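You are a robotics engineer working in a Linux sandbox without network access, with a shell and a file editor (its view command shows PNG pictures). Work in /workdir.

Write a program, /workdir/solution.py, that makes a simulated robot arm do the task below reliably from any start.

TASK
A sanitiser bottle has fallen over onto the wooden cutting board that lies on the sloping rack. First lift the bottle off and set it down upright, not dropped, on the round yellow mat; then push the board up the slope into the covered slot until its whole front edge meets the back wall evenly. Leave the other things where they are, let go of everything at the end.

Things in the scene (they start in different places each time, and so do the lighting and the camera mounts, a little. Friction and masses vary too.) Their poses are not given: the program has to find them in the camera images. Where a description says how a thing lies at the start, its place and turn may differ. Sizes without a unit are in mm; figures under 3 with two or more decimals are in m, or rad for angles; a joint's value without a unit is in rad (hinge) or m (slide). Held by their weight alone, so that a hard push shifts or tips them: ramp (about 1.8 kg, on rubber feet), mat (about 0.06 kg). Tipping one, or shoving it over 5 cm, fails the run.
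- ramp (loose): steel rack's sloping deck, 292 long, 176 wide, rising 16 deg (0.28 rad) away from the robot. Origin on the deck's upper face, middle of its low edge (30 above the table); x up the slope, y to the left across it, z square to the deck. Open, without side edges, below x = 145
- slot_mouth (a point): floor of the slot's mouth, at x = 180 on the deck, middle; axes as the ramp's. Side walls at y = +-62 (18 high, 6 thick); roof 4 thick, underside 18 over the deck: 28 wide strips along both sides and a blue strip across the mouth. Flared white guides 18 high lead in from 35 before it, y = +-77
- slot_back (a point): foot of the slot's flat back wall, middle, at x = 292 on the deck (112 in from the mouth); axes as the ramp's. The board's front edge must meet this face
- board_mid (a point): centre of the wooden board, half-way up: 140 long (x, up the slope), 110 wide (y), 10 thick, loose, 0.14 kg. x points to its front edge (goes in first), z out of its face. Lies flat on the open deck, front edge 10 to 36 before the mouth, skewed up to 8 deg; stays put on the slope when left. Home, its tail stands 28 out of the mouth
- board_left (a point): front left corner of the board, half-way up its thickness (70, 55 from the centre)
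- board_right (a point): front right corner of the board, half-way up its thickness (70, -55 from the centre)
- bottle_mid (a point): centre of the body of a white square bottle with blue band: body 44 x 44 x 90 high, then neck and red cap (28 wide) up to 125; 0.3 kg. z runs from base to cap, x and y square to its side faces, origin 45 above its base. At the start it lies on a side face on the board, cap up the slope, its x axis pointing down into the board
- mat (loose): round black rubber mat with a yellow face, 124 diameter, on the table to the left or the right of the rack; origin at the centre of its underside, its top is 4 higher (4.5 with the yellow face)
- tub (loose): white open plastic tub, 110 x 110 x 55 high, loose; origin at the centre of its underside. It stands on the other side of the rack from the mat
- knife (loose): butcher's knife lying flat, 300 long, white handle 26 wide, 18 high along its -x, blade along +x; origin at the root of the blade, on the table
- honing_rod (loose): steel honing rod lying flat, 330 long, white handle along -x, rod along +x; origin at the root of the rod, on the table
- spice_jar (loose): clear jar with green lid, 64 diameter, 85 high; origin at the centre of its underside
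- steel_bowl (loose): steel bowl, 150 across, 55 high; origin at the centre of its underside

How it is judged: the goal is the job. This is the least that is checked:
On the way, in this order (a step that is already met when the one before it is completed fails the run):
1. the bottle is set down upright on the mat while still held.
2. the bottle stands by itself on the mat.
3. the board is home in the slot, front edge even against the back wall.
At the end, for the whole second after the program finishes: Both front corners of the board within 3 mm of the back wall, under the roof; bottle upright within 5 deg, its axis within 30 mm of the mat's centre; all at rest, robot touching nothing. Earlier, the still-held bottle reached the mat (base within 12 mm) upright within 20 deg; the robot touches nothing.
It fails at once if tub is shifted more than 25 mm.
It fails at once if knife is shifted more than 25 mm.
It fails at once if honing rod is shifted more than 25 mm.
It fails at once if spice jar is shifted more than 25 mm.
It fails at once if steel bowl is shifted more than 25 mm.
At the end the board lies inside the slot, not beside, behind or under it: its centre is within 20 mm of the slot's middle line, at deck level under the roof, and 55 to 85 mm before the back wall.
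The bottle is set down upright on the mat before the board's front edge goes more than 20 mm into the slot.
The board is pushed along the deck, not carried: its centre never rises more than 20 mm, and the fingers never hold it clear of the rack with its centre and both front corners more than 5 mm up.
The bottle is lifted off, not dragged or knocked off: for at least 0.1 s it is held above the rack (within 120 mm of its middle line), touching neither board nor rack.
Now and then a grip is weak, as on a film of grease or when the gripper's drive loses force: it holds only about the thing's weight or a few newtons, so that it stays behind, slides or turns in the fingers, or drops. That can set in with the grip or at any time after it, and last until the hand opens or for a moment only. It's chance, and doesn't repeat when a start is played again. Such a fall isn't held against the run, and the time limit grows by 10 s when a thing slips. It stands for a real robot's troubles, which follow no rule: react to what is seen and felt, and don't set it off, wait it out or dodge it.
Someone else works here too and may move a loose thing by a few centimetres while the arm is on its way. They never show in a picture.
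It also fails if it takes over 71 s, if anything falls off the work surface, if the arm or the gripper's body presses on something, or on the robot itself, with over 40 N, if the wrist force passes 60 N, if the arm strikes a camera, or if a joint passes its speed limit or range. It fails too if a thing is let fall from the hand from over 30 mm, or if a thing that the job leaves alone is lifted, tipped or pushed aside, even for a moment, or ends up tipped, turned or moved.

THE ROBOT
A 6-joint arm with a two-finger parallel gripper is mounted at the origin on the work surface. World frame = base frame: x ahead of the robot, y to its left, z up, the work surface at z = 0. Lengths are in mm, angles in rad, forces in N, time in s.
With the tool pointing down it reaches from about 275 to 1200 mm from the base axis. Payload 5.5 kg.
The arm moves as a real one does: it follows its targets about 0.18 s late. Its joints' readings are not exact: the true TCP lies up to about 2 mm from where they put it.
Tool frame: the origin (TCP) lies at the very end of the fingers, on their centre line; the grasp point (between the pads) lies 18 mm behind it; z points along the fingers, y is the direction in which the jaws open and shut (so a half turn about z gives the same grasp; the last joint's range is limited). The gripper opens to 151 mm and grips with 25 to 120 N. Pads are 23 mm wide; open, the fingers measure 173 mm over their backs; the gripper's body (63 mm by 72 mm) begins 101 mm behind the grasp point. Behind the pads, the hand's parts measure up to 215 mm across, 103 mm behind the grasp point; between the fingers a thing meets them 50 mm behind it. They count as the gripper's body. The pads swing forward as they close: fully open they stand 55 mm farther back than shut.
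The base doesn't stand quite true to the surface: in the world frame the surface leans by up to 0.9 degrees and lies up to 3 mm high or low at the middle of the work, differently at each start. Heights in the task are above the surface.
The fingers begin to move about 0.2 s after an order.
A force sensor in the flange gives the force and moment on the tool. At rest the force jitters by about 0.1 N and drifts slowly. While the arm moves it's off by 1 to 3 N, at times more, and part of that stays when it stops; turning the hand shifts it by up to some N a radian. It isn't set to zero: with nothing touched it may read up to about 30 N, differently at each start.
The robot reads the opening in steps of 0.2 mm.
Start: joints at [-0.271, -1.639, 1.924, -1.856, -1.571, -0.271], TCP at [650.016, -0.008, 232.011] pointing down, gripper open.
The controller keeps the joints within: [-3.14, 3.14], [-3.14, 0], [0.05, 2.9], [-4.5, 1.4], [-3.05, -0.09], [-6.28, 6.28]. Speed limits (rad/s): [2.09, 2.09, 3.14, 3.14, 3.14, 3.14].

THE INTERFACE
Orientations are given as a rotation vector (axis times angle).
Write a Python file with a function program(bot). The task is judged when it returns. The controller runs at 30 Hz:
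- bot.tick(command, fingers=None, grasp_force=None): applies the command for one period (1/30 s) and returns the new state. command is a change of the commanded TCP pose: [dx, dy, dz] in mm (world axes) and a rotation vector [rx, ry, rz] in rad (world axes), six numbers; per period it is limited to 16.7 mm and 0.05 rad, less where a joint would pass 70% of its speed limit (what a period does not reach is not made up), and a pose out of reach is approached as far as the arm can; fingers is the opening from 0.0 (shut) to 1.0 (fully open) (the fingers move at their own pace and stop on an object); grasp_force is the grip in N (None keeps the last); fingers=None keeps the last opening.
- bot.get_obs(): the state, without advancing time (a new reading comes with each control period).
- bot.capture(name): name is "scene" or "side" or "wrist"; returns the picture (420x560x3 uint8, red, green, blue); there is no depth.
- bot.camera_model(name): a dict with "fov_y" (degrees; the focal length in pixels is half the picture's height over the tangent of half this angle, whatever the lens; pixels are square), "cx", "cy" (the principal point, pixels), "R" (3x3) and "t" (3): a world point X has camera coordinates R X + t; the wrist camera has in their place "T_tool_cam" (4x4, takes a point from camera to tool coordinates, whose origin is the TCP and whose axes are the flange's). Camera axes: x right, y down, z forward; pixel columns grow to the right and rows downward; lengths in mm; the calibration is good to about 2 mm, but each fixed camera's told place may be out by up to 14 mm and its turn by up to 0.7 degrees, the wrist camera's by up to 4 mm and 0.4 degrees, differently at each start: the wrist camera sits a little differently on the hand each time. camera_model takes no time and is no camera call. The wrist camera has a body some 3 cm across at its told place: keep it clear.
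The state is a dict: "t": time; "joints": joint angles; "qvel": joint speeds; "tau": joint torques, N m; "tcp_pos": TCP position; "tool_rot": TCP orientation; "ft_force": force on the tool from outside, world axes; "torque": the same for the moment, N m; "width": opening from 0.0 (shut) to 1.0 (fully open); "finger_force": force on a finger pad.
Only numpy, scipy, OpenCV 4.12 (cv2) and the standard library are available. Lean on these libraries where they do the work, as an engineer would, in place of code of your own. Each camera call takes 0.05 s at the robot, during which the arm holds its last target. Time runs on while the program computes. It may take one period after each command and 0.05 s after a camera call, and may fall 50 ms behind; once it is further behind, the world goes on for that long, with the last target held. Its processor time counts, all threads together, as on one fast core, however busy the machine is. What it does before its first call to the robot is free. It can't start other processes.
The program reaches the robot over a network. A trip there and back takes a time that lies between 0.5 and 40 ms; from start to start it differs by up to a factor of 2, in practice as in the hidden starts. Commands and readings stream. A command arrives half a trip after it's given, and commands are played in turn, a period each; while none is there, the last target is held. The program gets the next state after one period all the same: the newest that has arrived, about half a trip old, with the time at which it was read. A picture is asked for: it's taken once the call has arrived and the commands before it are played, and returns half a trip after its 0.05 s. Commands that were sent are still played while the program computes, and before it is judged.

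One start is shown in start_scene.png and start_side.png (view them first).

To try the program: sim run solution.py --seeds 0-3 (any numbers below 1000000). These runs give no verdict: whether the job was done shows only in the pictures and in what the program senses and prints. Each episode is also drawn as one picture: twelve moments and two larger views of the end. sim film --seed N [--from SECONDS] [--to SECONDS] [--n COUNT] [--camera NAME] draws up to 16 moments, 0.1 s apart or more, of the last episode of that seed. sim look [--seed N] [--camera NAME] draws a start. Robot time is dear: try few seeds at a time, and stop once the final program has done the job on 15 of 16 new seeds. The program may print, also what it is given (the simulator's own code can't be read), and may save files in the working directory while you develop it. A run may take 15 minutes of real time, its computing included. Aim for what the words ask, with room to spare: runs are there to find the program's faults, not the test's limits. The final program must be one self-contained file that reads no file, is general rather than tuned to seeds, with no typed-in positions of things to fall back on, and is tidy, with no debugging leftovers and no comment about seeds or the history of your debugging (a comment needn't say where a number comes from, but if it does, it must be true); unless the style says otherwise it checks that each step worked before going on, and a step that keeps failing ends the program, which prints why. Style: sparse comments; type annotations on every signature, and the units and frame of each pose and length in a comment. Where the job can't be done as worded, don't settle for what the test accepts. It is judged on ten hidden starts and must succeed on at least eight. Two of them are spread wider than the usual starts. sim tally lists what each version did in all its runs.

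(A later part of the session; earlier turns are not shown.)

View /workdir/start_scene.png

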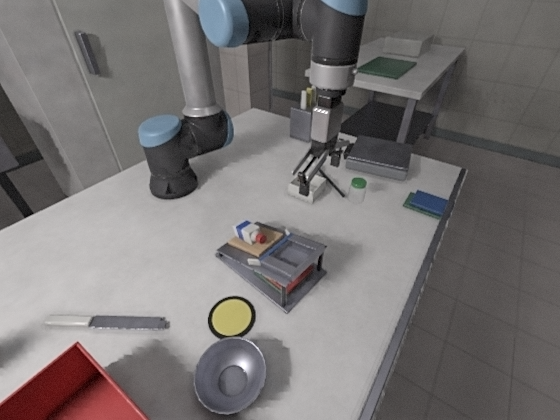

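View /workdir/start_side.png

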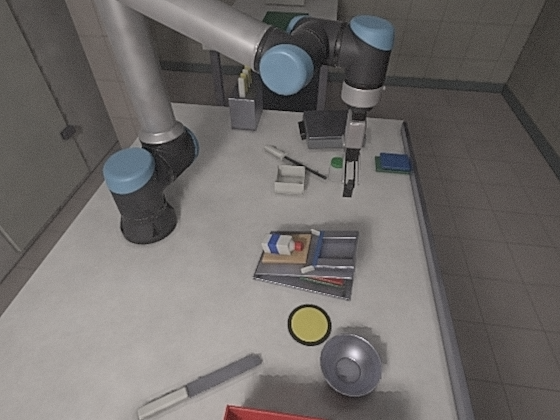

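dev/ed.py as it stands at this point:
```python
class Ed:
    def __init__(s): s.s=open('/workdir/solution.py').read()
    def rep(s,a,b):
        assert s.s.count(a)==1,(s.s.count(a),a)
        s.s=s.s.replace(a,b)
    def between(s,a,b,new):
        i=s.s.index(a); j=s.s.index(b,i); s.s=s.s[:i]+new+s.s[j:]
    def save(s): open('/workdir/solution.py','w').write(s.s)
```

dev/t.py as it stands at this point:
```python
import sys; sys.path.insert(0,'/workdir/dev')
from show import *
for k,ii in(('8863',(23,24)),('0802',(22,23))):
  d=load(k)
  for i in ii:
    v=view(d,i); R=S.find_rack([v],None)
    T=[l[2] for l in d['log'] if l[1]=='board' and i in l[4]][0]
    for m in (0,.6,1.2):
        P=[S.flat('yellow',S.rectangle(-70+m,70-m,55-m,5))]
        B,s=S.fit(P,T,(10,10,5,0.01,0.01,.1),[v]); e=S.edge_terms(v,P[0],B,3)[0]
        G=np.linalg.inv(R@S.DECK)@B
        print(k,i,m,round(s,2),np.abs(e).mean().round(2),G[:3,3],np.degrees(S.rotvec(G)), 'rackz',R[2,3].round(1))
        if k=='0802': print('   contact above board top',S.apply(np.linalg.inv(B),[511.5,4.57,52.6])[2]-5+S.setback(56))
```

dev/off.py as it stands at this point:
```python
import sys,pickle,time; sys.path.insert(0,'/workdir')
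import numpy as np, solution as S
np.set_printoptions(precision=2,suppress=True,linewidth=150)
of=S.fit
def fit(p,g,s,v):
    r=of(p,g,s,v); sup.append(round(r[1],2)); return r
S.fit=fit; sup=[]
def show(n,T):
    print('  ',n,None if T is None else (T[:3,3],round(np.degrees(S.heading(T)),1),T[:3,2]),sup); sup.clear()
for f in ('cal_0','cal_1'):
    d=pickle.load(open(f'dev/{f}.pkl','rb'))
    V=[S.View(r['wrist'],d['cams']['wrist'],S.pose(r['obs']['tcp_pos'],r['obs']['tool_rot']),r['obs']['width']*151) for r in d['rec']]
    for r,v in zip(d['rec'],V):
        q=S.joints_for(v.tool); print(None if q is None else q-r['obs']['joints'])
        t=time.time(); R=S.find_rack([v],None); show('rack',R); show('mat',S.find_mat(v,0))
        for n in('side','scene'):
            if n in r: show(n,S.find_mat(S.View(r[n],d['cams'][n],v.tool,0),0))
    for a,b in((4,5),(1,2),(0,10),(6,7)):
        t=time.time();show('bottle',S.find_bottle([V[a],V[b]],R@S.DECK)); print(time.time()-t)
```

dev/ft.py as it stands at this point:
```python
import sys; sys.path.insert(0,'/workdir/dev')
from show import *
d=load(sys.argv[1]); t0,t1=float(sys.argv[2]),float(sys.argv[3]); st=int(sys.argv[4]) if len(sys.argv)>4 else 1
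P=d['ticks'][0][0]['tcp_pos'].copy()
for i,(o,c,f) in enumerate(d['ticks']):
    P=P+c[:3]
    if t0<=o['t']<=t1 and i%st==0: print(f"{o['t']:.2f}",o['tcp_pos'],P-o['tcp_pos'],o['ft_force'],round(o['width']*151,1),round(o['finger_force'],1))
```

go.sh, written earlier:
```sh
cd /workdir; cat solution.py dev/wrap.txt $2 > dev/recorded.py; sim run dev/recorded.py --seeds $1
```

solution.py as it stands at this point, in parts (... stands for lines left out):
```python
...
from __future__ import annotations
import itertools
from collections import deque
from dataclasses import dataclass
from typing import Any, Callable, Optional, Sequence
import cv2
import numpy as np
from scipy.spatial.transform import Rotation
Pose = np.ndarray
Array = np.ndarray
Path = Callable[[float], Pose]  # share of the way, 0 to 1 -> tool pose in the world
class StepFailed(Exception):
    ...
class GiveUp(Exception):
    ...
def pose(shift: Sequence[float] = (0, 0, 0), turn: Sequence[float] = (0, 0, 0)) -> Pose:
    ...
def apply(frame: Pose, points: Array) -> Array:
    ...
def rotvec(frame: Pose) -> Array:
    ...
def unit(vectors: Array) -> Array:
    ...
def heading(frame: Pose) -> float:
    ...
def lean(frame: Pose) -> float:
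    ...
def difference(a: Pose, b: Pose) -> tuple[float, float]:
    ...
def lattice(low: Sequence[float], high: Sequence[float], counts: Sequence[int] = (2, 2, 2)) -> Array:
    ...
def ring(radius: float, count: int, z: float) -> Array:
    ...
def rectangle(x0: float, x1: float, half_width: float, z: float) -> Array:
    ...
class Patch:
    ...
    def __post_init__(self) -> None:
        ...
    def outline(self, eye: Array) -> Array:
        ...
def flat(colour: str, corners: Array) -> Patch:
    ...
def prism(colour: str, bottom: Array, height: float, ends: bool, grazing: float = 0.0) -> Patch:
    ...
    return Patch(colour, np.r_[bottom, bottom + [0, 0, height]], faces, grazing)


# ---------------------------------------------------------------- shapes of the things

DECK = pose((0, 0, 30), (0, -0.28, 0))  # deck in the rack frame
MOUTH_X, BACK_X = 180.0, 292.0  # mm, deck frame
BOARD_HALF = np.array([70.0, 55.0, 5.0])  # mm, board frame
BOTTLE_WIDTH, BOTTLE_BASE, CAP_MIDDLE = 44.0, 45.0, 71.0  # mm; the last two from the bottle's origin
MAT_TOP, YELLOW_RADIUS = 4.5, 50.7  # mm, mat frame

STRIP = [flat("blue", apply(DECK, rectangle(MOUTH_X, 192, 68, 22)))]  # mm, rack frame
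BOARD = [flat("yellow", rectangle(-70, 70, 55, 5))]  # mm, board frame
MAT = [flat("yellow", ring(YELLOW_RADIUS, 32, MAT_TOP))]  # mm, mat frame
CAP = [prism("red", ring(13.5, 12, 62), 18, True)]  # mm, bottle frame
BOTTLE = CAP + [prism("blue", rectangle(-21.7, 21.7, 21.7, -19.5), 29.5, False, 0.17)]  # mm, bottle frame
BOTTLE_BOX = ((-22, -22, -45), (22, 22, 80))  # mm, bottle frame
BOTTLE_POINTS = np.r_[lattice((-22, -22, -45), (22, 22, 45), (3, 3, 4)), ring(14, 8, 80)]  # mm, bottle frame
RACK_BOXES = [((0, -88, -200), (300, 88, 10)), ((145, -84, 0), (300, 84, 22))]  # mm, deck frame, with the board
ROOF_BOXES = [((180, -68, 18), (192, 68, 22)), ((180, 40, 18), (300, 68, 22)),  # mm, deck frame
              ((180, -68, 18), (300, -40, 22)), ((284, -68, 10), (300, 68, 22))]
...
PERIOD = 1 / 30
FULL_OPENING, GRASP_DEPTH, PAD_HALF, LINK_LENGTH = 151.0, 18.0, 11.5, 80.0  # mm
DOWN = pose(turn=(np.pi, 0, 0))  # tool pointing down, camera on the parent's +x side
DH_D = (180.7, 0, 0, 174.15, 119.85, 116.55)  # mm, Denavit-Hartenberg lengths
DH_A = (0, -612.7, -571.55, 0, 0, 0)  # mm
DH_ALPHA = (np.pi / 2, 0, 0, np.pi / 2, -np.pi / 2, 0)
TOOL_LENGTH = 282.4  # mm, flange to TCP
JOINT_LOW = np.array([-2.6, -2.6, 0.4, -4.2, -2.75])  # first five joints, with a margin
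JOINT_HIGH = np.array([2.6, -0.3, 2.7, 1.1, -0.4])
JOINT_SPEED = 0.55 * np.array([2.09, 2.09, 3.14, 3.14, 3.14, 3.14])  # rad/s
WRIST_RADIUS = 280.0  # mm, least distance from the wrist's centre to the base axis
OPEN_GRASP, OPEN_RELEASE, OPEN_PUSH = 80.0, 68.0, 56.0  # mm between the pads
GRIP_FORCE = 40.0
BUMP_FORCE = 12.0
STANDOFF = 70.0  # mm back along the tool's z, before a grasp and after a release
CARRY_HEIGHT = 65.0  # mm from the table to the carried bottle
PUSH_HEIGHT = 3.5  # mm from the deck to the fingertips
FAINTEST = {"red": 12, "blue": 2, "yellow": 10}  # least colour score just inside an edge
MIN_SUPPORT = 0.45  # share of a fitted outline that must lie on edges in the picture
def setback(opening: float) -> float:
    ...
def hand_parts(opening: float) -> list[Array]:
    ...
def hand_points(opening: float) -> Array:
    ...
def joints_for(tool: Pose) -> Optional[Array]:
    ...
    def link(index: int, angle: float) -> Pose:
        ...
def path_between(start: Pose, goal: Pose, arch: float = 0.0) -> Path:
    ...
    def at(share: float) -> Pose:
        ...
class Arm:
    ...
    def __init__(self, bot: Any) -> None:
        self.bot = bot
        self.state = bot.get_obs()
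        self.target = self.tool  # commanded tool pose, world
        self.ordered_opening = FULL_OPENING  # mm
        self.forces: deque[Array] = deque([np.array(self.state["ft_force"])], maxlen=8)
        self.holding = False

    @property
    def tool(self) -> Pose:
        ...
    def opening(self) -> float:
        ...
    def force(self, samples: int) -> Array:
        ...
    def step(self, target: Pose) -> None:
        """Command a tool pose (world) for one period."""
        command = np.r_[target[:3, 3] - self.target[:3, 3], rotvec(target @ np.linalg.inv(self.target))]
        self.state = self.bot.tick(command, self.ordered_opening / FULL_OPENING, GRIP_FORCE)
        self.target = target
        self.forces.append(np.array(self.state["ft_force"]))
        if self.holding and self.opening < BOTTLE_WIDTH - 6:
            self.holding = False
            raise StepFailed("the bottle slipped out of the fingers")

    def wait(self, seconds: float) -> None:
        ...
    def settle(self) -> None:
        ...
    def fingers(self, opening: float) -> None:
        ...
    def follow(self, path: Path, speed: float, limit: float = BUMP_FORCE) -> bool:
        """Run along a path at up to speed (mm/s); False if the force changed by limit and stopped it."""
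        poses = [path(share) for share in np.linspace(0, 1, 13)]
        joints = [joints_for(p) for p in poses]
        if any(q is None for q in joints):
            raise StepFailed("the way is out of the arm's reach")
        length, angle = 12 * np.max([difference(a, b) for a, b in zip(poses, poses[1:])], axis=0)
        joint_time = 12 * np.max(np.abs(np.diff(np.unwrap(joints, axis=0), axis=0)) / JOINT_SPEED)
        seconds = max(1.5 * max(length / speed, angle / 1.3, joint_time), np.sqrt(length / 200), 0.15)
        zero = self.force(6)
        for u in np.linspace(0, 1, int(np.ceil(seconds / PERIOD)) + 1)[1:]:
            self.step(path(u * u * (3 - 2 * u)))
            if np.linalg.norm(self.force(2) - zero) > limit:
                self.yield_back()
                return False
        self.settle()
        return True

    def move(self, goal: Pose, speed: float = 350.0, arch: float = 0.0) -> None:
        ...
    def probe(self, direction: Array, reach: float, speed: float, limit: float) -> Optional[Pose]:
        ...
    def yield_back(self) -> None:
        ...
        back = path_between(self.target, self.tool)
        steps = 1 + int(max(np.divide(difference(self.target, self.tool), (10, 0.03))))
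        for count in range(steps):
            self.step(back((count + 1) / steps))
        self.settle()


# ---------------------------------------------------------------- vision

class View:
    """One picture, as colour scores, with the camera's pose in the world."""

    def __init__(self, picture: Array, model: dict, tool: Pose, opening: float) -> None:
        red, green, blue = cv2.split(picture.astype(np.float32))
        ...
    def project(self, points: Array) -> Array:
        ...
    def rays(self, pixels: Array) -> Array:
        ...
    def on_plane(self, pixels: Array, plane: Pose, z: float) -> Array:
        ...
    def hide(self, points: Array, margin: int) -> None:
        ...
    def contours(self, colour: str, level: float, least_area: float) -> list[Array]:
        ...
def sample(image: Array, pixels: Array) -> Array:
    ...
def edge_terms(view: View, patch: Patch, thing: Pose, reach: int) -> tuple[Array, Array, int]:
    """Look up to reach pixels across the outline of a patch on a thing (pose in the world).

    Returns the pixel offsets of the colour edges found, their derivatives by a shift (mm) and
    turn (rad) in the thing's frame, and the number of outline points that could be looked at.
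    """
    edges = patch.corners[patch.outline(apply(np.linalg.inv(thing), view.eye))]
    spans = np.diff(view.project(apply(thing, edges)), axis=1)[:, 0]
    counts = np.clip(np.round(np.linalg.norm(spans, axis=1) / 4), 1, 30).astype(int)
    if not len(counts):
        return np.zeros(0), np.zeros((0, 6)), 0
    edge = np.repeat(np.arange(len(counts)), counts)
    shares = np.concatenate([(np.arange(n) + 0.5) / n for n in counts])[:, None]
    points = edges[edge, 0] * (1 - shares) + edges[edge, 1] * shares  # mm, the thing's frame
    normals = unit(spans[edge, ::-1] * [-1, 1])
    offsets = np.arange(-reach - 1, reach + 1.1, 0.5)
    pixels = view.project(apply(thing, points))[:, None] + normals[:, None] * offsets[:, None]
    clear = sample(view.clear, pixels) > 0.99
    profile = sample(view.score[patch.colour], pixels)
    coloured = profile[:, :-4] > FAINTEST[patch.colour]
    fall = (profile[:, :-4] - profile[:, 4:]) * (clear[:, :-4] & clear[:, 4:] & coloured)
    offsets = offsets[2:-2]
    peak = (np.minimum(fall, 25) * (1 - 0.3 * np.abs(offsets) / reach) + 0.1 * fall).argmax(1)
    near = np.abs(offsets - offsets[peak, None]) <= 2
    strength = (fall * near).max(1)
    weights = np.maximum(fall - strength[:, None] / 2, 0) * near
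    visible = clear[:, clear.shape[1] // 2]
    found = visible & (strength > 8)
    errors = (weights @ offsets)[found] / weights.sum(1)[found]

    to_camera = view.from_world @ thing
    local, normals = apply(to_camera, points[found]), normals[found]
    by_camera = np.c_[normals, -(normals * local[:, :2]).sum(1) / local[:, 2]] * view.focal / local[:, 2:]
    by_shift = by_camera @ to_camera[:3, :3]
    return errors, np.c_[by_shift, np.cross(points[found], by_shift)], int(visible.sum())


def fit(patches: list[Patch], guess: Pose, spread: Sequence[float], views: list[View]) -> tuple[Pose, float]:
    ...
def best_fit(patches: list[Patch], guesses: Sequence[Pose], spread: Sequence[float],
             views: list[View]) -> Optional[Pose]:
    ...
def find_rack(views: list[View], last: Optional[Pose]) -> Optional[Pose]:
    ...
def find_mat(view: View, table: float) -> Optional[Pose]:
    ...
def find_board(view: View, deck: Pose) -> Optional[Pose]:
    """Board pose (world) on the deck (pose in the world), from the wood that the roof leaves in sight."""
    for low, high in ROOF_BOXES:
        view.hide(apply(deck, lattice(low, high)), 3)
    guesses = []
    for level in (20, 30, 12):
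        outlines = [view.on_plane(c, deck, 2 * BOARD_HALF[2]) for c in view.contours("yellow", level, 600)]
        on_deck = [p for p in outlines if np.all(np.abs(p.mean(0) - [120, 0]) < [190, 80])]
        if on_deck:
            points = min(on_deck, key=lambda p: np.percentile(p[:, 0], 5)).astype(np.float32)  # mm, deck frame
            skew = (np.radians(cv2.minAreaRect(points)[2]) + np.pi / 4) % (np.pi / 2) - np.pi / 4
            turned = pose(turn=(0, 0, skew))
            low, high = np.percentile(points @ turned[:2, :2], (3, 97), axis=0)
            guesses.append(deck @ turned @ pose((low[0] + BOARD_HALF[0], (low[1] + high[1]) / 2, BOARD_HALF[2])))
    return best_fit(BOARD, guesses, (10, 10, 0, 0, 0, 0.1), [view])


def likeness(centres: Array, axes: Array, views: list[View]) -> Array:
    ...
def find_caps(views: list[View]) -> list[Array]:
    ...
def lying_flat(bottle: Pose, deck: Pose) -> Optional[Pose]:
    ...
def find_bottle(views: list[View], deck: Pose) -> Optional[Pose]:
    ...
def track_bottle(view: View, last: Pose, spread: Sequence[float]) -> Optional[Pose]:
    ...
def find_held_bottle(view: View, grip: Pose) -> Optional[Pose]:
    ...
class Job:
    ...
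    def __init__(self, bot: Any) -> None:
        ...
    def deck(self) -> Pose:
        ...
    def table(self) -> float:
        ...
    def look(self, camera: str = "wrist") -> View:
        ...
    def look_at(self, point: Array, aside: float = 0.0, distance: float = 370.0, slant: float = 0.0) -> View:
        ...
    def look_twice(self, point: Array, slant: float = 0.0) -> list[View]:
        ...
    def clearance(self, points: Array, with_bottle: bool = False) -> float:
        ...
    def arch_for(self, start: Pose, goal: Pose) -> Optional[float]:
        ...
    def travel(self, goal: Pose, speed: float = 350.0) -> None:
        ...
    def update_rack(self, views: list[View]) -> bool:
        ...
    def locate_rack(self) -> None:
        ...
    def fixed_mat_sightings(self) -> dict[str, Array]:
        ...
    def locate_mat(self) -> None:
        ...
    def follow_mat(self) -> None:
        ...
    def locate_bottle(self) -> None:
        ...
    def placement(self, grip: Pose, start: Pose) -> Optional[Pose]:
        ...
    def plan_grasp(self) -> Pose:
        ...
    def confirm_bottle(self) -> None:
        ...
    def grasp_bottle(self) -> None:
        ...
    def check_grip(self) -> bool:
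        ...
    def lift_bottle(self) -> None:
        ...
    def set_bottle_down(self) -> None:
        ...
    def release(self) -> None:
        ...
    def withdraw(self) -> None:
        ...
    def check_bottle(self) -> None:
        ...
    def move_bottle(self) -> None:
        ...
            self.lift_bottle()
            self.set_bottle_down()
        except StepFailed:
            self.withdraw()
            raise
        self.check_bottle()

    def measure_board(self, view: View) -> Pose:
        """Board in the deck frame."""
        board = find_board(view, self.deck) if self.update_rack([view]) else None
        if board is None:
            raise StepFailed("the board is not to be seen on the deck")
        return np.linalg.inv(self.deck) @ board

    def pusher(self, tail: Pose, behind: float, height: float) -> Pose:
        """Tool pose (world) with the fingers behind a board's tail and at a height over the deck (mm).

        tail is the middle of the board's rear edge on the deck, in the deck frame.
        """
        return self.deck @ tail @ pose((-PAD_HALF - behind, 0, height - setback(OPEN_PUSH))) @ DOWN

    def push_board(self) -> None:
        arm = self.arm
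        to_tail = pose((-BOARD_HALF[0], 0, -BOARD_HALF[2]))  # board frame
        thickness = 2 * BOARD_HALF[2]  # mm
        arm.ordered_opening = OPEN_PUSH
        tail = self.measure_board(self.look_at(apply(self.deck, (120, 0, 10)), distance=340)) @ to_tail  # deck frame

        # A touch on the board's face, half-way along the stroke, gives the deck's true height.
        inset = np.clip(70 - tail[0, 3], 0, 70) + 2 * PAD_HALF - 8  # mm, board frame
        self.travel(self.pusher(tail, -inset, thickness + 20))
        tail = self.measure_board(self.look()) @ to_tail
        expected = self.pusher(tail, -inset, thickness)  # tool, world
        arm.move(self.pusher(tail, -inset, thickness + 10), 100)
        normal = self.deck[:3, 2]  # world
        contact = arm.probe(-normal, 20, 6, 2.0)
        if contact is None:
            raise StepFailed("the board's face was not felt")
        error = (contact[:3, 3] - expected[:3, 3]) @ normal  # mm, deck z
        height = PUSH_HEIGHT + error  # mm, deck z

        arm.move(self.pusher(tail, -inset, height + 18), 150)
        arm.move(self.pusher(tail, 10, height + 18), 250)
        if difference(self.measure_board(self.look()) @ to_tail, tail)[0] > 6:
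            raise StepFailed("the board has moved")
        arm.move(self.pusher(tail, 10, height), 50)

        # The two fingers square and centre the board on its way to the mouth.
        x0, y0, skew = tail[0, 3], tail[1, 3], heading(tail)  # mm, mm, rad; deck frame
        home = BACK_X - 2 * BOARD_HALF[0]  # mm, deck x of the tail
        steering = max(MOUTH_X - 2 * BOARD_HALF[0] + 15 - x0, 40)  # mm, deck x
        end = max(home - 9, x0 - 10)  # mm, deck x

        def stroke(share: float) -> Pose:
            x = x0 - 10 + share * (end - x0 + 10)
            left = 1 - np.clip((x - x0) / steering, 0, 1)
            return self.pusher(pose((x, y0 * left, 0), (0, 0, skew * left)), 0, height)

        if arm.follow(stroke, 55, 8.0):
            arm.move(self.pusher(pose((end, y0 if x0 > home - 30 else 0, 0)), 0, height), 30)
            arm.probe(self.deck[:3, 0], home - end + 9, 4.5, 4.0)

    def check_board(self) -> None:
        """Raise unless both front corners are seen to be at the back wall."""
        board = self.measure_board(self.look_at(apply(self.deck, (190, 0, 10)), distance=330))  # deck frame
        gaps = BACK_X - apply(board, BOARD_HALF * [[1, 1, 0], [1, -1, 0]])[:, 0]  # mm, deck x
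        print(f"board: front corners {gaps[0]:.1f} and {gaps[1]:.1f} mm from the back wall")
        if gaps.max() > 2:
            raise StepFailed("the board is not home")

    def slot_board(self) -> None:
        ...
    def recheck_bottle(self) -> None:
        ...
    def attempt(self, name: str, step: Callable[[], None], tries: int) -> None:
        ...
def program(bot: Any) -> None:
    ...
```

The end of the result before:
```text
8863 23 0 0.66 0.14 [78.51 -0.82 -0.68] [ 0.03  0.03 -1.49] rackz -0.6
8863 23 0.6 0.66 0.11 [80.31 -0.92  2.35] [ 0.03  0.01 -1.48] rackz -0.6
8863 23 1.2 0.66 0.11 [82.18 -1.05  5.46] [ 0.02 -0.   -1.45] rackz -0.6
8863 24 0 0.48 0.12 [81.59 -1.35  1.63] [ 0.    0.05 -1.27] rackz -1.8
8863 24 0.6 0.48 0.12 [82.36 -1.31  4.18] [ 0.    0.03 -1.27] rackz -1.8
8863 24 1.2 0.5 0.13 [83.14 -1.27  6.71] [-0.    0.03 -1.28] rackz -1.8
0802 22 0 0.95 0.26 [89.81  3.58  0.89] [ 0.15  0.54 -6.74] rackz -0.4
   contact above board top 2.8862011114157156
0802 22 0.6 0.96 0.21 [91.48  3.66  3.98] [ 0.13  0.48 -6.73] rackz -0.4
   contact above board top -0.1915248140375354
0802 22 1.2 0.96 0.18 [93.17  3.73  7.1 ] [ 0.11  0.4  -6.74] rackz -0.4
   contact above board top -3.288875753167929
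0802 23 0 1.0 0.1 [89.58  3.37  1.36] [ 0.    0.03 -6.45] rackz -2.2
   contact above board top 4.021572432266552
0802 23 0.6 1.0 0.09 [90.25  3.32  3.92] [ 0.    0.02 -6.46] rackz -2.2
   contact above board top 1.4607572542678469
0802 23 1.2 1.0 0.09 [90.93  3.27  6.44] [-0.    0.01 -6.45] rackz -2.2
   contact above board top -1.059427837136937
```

```bash
cd /workdir; python3 - <<'E'
import sys; sys.path.insert(0,'dev')
from ed import Ed
e=Ed()
e.rep("""rectangle(-70, 70, 55, 5))]  # mm, board frame""","""rectangle(-69.25, 69.25, 54.25, 5))]  # mm, board frame; inside the rounded edges""")
e.rep("np.arange(-reach - 1, reach + 1.1, 0.5)","np.arange(-reach - 1.5, reach + 1.6, 0.5)")
e.rep("profile[:, :-4] > FAINTEST","profile[:, :-6] > FAINTEST")
e.rep("(profile[:, :-4] - profile[:, 4:]) * (clear[:, :-4] & clear[:, 4:] & coloured)","(profile[:, :-6] - profile[:, 6:]) * (clear[:, :-6] & clear[:, 6:] & coloured)")
e.rep("offsets[2:-2]","offsets[3:-3]"); e.rep("peak, None]) <= 2","peak, None]) <= 3"); e.rep("strength > 8","strength > 6")
e.rep("(np.minimum(fall, 25) *","(np.minimum(fall, 30) *")
e.rep("(10, 10, 0, 0, 0, 0.1), [view])","(10, 10, 1, 0, 0, 0.1), [view])")
e.rep("""        self.holding = False

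    @property
    def tool""","""        self.free_force = self.force(1)  # world axes; the reading with nothing touched
        self.holding = False

    @property
    def tool""")
e.rep("""        zero = self.force(6)
        for u in""","""        limit = max(limit, np.linalg.norm(self.force(2) - self.free_force) + 5)
        for u in""")
e.rep("""self.force(2) - zero) > limit:
                self.yield_back()
                return False
        self.settle()
""","""self.force(2) - self.free_force) > limit:
                self.yield_back(2 * unit(path(0)[:3, 3] - self.tool[:3, 3]))
                return False
        self.settle()
        self.free_force = self.force(4)
""")
e.between("    def probe","# ---------------------------------------------------------------- vision",'''    def probe(self, direction: Array, reach: float, speed: float, limit: float, rebound: float = 0.0) -> Optional[Pose]:
        """Creep along a world direction for up to reach (mm) at speed (mm/s) until the force rises by limit.

        Returns the tool pose (world) at contact, from which the hand backs off by rebound (mm).
        """
        zero = self.force(6)
        for _ in range(int(reach / (speed * PERIOD))):
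            self.step(pose(direction * speed * PERIOD) @ self.target)
            if (zero - self.force(1)) @ direction > limit:
                contact = self.tool
                self.yield_back(-rebound * direction)
                return contact
        self.settle()
        return None

    def yield_back(self, shift: Array) -> None:
        """Take back the target's lead over the arm, and back off by a shift (mm, world)."""
        goal = pose(shift) @ self.tool  # world
        back = path_between(self.target, goal)
        steps = 1 + int(max(np.divide(difference(self.target, goal), (10, 0.03))))
        for count in range(steps):
            self.step(back((count + 1) / steps))
        self.settle()


''')
e.between("    def measure_board","    def pusher",'''    def measure_board(self, view: View) -> Pose:
        """Board in the deck frame."""
        self.update_rack([view])
        board = find_board(view, self.deck)
        if board is None:
            raise StepFailed("the board is not to be seen on the deck")
        return np.linalg.inv(self.deck) @ board

''')
e.between("    def push_board","    def check_board",'''    def touch_board(self, tail: Pose) -> Pose:
        """The tail (deck frame) at its true height, felt on the board's face half-way along the stroke."""
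        inset = np.clip(70 - tail[0, 3], 15, 70) + PAD_HALF  # mm, board frame
        self.travel(self.pusher(tail, -inset, BOARD_THICKNESS + 20))
        tail = self.measure_board(self.look()) @ TAIL
        self.arm.move(self.pusher(tail, -inset, BOARD_THICKNESS + 7), 60)
        normal = self.deck[:3, 2]  # world
        contact = self.arm.probe(-normal, 15, 3.5, 2.0, rebound=3)
        if contact is None:
            raise StepFailed("the board's face was not felt")
        tail = tail @ pose((0, 0, (contact - self.pusher(tail, -inset, BOARD_THICKNESS))[:3, 3] @ normal))
        self.arm.move(self.pusher(tail, -inset, BOARD_THICKNESS + 10), 150)
        return tail

    def push_board(self) -> None:
        arm = self.arm
        arm.ordered_opening = OPEN_PUSH
        view = self.look_at(apply(self.deck, (120, 0, 10)), distance=340)
        tail = self.touch_board(self.measure_board(view) @ TAIL)  # deck frame
        arm.move(self.pusher(tail, 10, BOARD_THICKNESS + 10), 250)
        felt = self.deck @ tail  # world
        if difference(self.deck @ self.measure_board(self.look()) @ TAIL, felt)[0] > 9:
            raise StepFailed("the board has moved")
        tail = np.linalg.inv(self.deck) @ felt
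        arm.move(self.pusher(tail, 10, PUSH_HEIGHT), 50)

        (x0, y0, z0), skew = tail[:3, 3], heading(tail)  # mm and rad, deck frame
        home = BACK_X - 2 * BOARD_HALF[0]  # mm, deck x of the tail
        start, end = x0 - 10, max(home - 7, x0 - 7)  # mm, deck x
        steering = max(MOUTH_X - 2 * BOARD_HALF[0] + 15 - x0, 40)  # mm, deck x

        def stroke(share: float) -> Pose:
            """Tool pose (world): the two fingers square and centre the board on its way to the mouth."""
            x = start + share * (end - start)
            left = 1 - np.clip((x - x0) / steering, 0, 1)
            turned = skew * min(left, (1 - share) * 3)
            return self.pusher(pose((x, y0 * left, z0), (0, 0, turned)), 0, PUSH_HEIGHT)

        if arm.follow(stroke, 60, 8.0):
            arm.probe(self.deck[:3, 0], home - end + 8, 4, 4.0, rebound=2)

''')
e.rep("""BOARD_HALF = np.array([70.0, 55.0, 5.0])  # mm, board frame
""","""BOARD_HALF, BOARD_THICKNESS = np.array([70.0, 55.0, 5.0]), 10.0  # mm, board frame
TAIL = pose((-70, 0, -5))  # middle of the board's lower rear edge, board frame
""")
e.rep("deck, 2 * BOARD_HALF[2])","deck, BOARD_THICKNESS)")
e.save()
E
python3 dev/t.py | grep " 0.6 "; python3 dev/off.py | grep -E "bottle|rack" | head -15; bash dev/go.sh 1-2
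```

```text
8863 23 0.6 1.0 0.21 [82.27 -1.02  4.07] [ 0.05  0.52 -1.43] rackz -0.6
8863 24 0.6 1.0 0.13 [82.35 -1.3   4.33] [ 0.    0.08 -1.38] rackz -1.8
0802 22 0.6 1.0 0.21 [91.67  3.66  4.46] [ 0.11  0.47 -6.74] rackz -0.4
0802 23 0.6 1.0 0.1 [90.29  3.31  4.17] [ 0.    0.02 -6.45] rackz -2.3
   rack (array([451.01, -11.1 ,   0.23]), np.float64(10.3), array([0., 0., 1.])) [0.58, 0.64]
   rack (array([450.23, -10.58,  -0.19]), np.float64(10.0), array([0., 0., 1.])) [1.0]
   rack (array([449.46, -10.49,  -0.84]), np.float64(10.0), array([0., 0., 1.])) [1.0]
   rack (array([449.12, -10.56,  -0.92]), np.float64(9.9), array([0., 0., 1.])) [1.0]
   rack (array([448.38,  -9.14,  -0.66]), np.float64(10.0), array([ 0., -0.,  1.])) [1.0]
   rack (array([450.15, -11.4 ,  -0.12]), np.float64(9.9), array([0., 0., 1.])) [1.0]
   rack (array([449.32, -14.28,  -0.8 ]), np.float64(10.0), array([0., 0., 1.])) [1.0]
   rack (array([452.28,  -8.97,  -0.87]), np.float64(10.0), array([ 0., -0.,  1.])) [1.0]
   rack (array([450.69, -10.58,   0.35]), np.float64(9.9), array([0., 0., 1.])) [0.52, 0.76]
   rack (array([448.03, -11.71,  -0.18]), np.float64(9.9), array([-0., -0.,  1.])) [1.0]
   rack (array([449.81, -10.19,  -0.33]), np.float64(10.0), array([0., 0., 1.])) [1.0]
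   bottle (array([501.71,  -8.82,  75.02]), np.float64(9.9), array([0.94, 0.16, 0.29])) [0.77, 0.74, 0.72, 0.76]
   bottle (array([500.57,  -9.29,  76.99]), np.float64(10.1), array([0.96, 0.16, 0.25])) [0.99, 0.99]
   bottle (array([501.23,  -8.87,  75.86]), np.float64(10.0), array([0.95, 0.16, 0.27])) [1.0, 1.0]
   bottle (array([499.35, -10.67,  63.21]), np.float64(10.2), array([0.96, 0.16, 0.22])) [0.56, 0.47, 0.54, 0.56]
seed 1: ran (41.81 s, 0.05 s of it while the program computed)
  peaks (forces smoothed over 0.04 s; joint_speed as a share of its limit): {'wrist_N': 13.65, 'joint_speed': 0.52}
  printed:
    find the rack: done at 0.1 s
    find the mat: done at 2.2 s
    bottle: 3 mm from the mat's centre
    stand the bottle on the mat: done at 20.8 s
    board: front corners -0.1 and -0.6 mm from the back wall
    push the board home: done at 38.9 s
    bottle: 3 mm from the mat's centre
    check the bottle again: done at 40.5 s
    rec 181342203_2.44
seed 2: ran (43.25 s, 0.17 s of it while the program computed)
  peaks (forces smoothed over 0.04 s; joint_speed as a share of its limit): {'wrist_N': 16.69, 'joint_speed': 0.5}; upsets: ['mat was moved 19 mm at 11.3 s']
  printed:
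    find the rack: done at 0.1 s
    find the mat: done at 2.2 s
    bottle: 1 mm from the mat's centre
    stand the bottle on the mat: done at 22.0 s
    board: front corners -0.2 and 0.5 mm from the back wall
    push the board home: done at 40.4 s
    bottle: 1 mm from the mat's centre
    check the bottle again: done at 41.9 s
    rec 412968523_0.56
seed 1 drawn, picture: /workdir/pics/film_8_1.png
seed 2 drawn, picture: /workdir/pics/film_8_2.png
2 run
```

View /workdir/pics/film_8_2.png

```bash
cd /workdir; python3 dev/show.py 4129 22 45; python3 dev/ft.py 4129 28 38.5 4
```

View /workdir/dev/m.png

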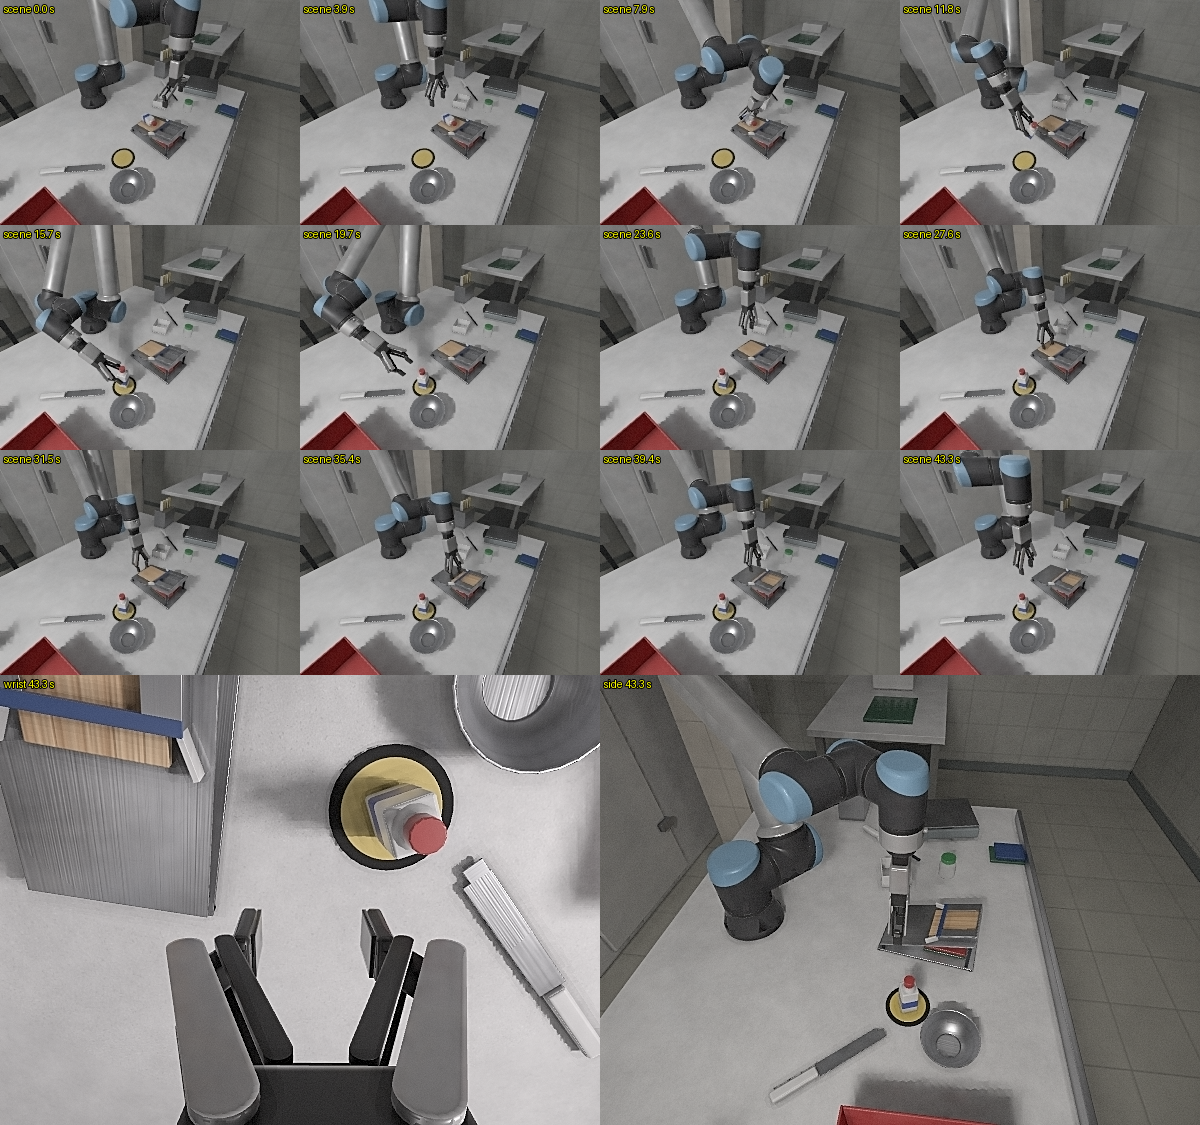

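```text
22 wrist 23.4 strip 1.0 [445.38   8.95  -1.6 ] -9.9
22 wrist 23.4 board 1.0 [531.83  -2.45  59.52] -16.9
23 wrist 24.8 strip 1.0 [444.57  11.35  -2.48] -10.3
23 wrist 24.8 board 0.99 [529.43  -0.66  57.34] -17.0
24 wrist 29.8 strip 0.0 [444.57  11.35  -2.48] -10.3
24 wrist 29.8 board 1.0 [528.75  -1.05  56.89] -16.9
25 wrist 40.4 strip 1.0 [445.57   9.04  -1.89] -9.8
25 wrist 40.4 board 1.0 [654.18 -27.75  94.3 ] -10.2
26 wrist 41.9 cap 0.86 [ 535.51 -261.45   47.36] 18.8
26 wrist 41.9 mat 0.98 [ 535.03 -261.93   -1.89] -0.0
28.03 [507.6    5.91  54.32] [-0.09  0.02  0.15] [ -0.98  -7.02 -25.1 ] 56.0 0.0
28.17 [507.53   5.93  54.44] [-0.52  0.08  1.77] [ -0.74  -6.73 -25.1 ] 56.0 0.0
28.30 [507.06   6.02  55.62] [-1.47  0.24  5.57] [ -1.06  -7.12 -25.38] 56.0 0.0
28.43 [506.2    6.16  59.18] [-0.62  0.11  2.01] [ -0.72  -6.89 -24.84] 56.0 0.0
28.57 [505.79   6.23  60.73] [-0.2   0.04  0.46] [ -0.62  -7.51 -25.06] 56.0 0.0
28.70 [505.65   6.26  61.1 ] [-0.06  0.01  0.09] [ -0.57  -7.74 -24.74] 56.0 0.0
28.83 [505.39   6.32  61.13] [-7.77  2.38 -2.32] [  0.32  -7.33 -24.4 ] 56.0 0.0
28.97 [500.29   7.83  59.73] [-21.04   6.48  -6.4 ] [ -0.12  -7.15 -25.03] 56.0 0.0
29.10 [486.35  12.07  55.69] [-27.55   8.48  -8.46] [  0.56  -8.11 -24.38] 56.0 0.0
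29.23 [467.76  17.76  50.21] [-23.17   7.13  -7.23] [ -1.29  -7.5  -23.35] 56.0 0.0
29.37 [451.93  22.65  45.35] [-9.51  2.9  -3.01] [ -1.41  -6.86 -24.24] 56.0 0.0
29.50 [444.86  24.84  43.11] [-2.44  0.71 -0.78] [ -1.16  -7.   -24.23] 56.0 0.0
29.63 [443.02  25.38  42.54] [-0.6   0.17 -0.21] [ -1.4   -7.11 -24.89] 56.0 0.0
29.85 [442.47  25.54  42.35] [ 0.   -0.   -0.22] [ -1.19  -6.83 -24.61] 56.0 0.0
29.98 [442.54  25.55  42.1 ] [ 1.04 -0.21 -3.88] [ -1.3   -7.52 -24.56] 56.0 0.0
30.12 [443.31  25.38  39.63] [ 2.01 -0.35 -7.58] [ -1.02  -7.17 -24.38] 56.0 0.0
30.25 [444.7   25.13  34.65] [ 1.99 -0.35 -7.4 ] [ -1.58  -6.37 -24.2 ] 56.0 0.0
30.38 [445.98  24.91  29.65] [ 0.92 -0.17 -3.17] [ -1.06  -7.07 -25.27] 56.0 0.0
30.52 [446.59  24.81  27.25] [ 0.32 -0.07 -0.78] [ -1.35  -6.92 -24.84] 56.0 0.0
30.65 [446.82  24.77  26.65] [ 0.09 -0.03 -0.17] [ -1.76  -7.08 -24.78] 56.0 0.0
30.78 [446.88  24.75  26.51] [-0.1  -1.13 -0.02] [ -1.56  -6.92 -24.86] 56.0 0.0
30.92 [446.86  24.12  26.5 ] [ 0.96 -0.69  0.3 ] [ -1.25  -7.43 -24.95] 56.0 0.0
31.05 [447.49  23.64  26.7 ] [ 2.33 -0.57  0.69] [ -1.15  -7.31 -25.05] 56.0 0.0
31.18 [449.02  23.25  27.15] [ 3.67 -0.7   1.08] [ -1.78  -7.42 -25.21] 56.0 0.0
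31.32 [451.49  22.78  27.88] [ 4.86 -0.99  1.42] [ -1.06  -7.43 -24.79] 56.0 0.0
31.45 [454.75  22.05  28.84] [ 5.72 -2.47  1.74] [ -0.99  -6.4  -25.11] 56.0 0.0
31.58 [458.56  20.4   29.97] [ 6.62 -3.36  2.07] [ -3.28  -6.79 -24.63] 56.0 0.8
31.72 [462.9   18.21  31.26] [ 7.52 -3.98  2.41] [ -3.1   -5.84 -23.96] 56.0 0.9
31.85 [467.88  15.56  32.81] [ 8.21 -4.39  2.61] [ -2.75  -5.72 -25.04] 56.0 0.7
31.98 [473.34  12.63  34.51] [ 8.79 -4.71  2.8 ] [ -2.7   -5.97 -25.66] 56.0 0.6
32.12 [479.21   9.48  36.33] [ 9.27 -4.97  2.94] [ -2.91  -6.83 -26.02] 56.0 0.5
32.25 [485.4    6.16  38.26] [ 9.84 -4.    3.05] [ -2.29  -6.25 -25.59] 56.0 0.5
32.38 [491.95   3.42  40.26] [10.39 -2.54  3.13] [ -2.29  -6.2  -25.27] 56.0 0.4
32.52 [498.9    1.67  42.32] [10.61 -2.1   3.16] [ -2.44  -6.44 -24.92] 56.0 0.5
32.65 [506.01   0.26  44.4 ] [10.65 -1.98  3.16] [ -2.84  -6.58 -25.53] 56.0 0.6
32.78 [513.14  -1.06  46.49] [10.57 -1.94  3.14] [ -2.12  -6.81 -24.48] 56.0 0.7
32.92 [520.22  -2.36  48.56] [10.35 -1.88  3.07] [ -4.3   -6.75 -24.29] 56.0 0.8
33.05 [527.15  -3.61  50.59] [10.01 -1.82  2.97] [ -3.59  -6.37 -23.42] 56.0 0.9
33.18 [533.85  -4.82  52.54] [ 9.55 -1.75  2.84] [ -3.48  -6.55 -24.15] 56.0 0.8
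33.32 [540.25  -5.99  54.41] [ 8.97 -1.64  2.67] [ -3.28  -5.75 -24.51] 56.0 0.9
33.45 [546.26  -7.07  56.16] [ 8.27 -1.51  2.47] [ -3.18  -6.61 -24.2 ] 56.0 0.9
33.58 [551.79  -8.07  57.77] [ 7.46 -1.37  2.24] [ -3.69  -6.14 -23.52] 56.0 0.9
33.72 [556.78  -8.98  59.23] [ 6.51 -1.2   1.96] [ -3.59  -6.86 -23.77] 56.0 0.9
33.85 [561.12  -9.77  60.5 ] [ 5.45 -1.    1.66] [ -4.1   -6.41 -24.09] 56.0 0.9
33.98 [564.76 -10.43  61.58] [ 4.27 -0.79  1.29] [ -2.69  -7.04 -24.43] 56.0 0.9
34.12 [567.57 -10.93  62.38] [ 2.98 -0.56  0.94] [ -2.78  -6.26 -24.03] 56.0 0.9
34.25 [569.52 -11.29  62.95] [ 1.56 -0.3   0.52] [ -2.8   -6.88 -24.24] 56.0 0.9
34.38 [570.52 -11.47  63.24] [ 0.56 -0.12  0.23] [ -2.98  -6.51 -24.17] 56.0 0.9
34.52 [570.82 -11.51  63.32] [ 0.52 -0.12  0.23] [ -2.56  -6.51 -24.51] 56.0 0.9
34.65 [571.04 -11.55  63.37] [ 0.8  -0.18  0.32] [ -3.02  -6.38 -24.74] 56.0 0.9
34.78 [571.46 -11.63  63.5 ] [ 0.88 -0.19  0.34] [ -3.35  -6.9  -24.72] 56.0 0.9
34.92 [571.94 -11.72  63.64] [ 0.9  -0.19  0.35] [ -3.34  -6.59 -24.7 ] 56.0 0.9
35.05 [572.44 -11.8   63.79] [ 0.91 -0.19  0.35] [ -3.51  -6.66 -24.49] 56.0 0.9
35.18 [572.94 -11.9   63.93] [ 0.91 -0.19  0.35] [ -3.51  -6.35 -24.96] 56.0 0.9
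35.32 [573.45 -11.99  64.08] [ 0.91 -0.19  0.35] [ -2.75  -6.4  -24.26] 56.0 0.9
35.45 [573.95 -12.08  64.23] [ 0.92 -0.2   0.35] [ -3.36  -6.72 -24.4 ] 56.0 0.9
35.58 [574.46 -12.17  64.38] [ 0.91 -0.19  0.35] [ -3.21  -6.46 -24.46] 56.0 0.9
35.72 [574.96 -12.26  64.53] [ 0.91 -0.19  0.34] [ -2.75  -6.85 -24.67] 56.0 0.9
35.85 [575.47 -12.36  64.67] [ 0.91 -0.19  0.35] [ -2.6   -6.43 -23.96] 56.0 0.9
35.98 [575.97 -12.45  64.82] [ 0.91 -0.19  0.35] [ -2.71  -6.45 -24.6 ] 56.0 0.9
36.12 [576.47 -12.53  64.96] [ 0.92 -0.2   0.35] [ -3.04  -5.89 -24.15] 56.0 0.9
36.25 [576.98 -12.63  65.11] [ 0.91 -0.19  0.35] [ -3.02  -5.81 -24.17] 56.0 0.9
36.38 [577.49 -12.72  65.26] [ 0.91 -0.19  0.35] [ -3.65  -5.96 -24.48] 56.0 0.9
36.52 [577.99 -12.81  65.41] [ 0.91 -0.19  0.35] [ -3.89  -6.32 -24.25] 56.0 0.9
36.65 [578.49 -12.91  65.56] [ 0.91 -0.19  0.34] [ -3.87  -6.76 -24.13] 56.0 0.9
36.78 [579.   -12.99  65.71] [ 0.91 -0.19  0.34] [ -3.26  -6.37 -24.08] 56.0 0.9
36.92 [579.5  -13.09  65.85] [ 0.91 -0.19  0.35] [ -3.19  -6.46 -24.01] 56.0 0.9
37.05 [580.   -13.18  66.  ] [ 0.92 -0.19  0.35] [ -3.17  -6.1  -23.73] 56.0 0.9
37.18 [580.43 -13.25  66.08] [ 0.99 -0.21  0.41] [ -4.83  -6.26 -23.34] 56.0 1.8
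37.32 [580.61 -13.27  65.98] [-1.94  0.35 -0.53] [ -9.28  -5.33 -21.38] 56.0 3.5
37.45 [580.15 -13.23  65.91] [-1.47  0.3  -0.46] [ -1.09  -6.13 -24.46] 56.0 0.0
37.58 [579.12 -13.    65.61] [-0.44  0.08 -0.16] [ -0.95  -6.53 -24.25] 56.0 0.0
37.72 [578.75 -12.93  65.49] [-3.14  0.56 -0.93] [ -0.65  -6.67 -24.17] 56.0 0.0
37.85 [576.91 -12.62  64.97] [-2.97  0.55 -0.89] [ -0.18  -7.06 -23.86] 56.0 0.0
37.98 [574.76 -12.19  64.3 ] [-0.82  0.12 -0.22] [ -1.34  -6.58 -24.03] 56.0 0.0
38.12 [574.14 -12.09  64.14] [-0.19  0.02 -0.06] [ -0.66  -6.65 -25.54] 56.0 0.0
38.25 [573.84 -12.03  64.27] [-2.04  0.35  7.43] [ -1.09  -6.88 -24.8 ] 56.0 0.0
38.38 [572.31 -11.76  68.98] [-4.94  0.88 18.42] [ -0.96  -6.63 -25.55] 56.0 0.0
```

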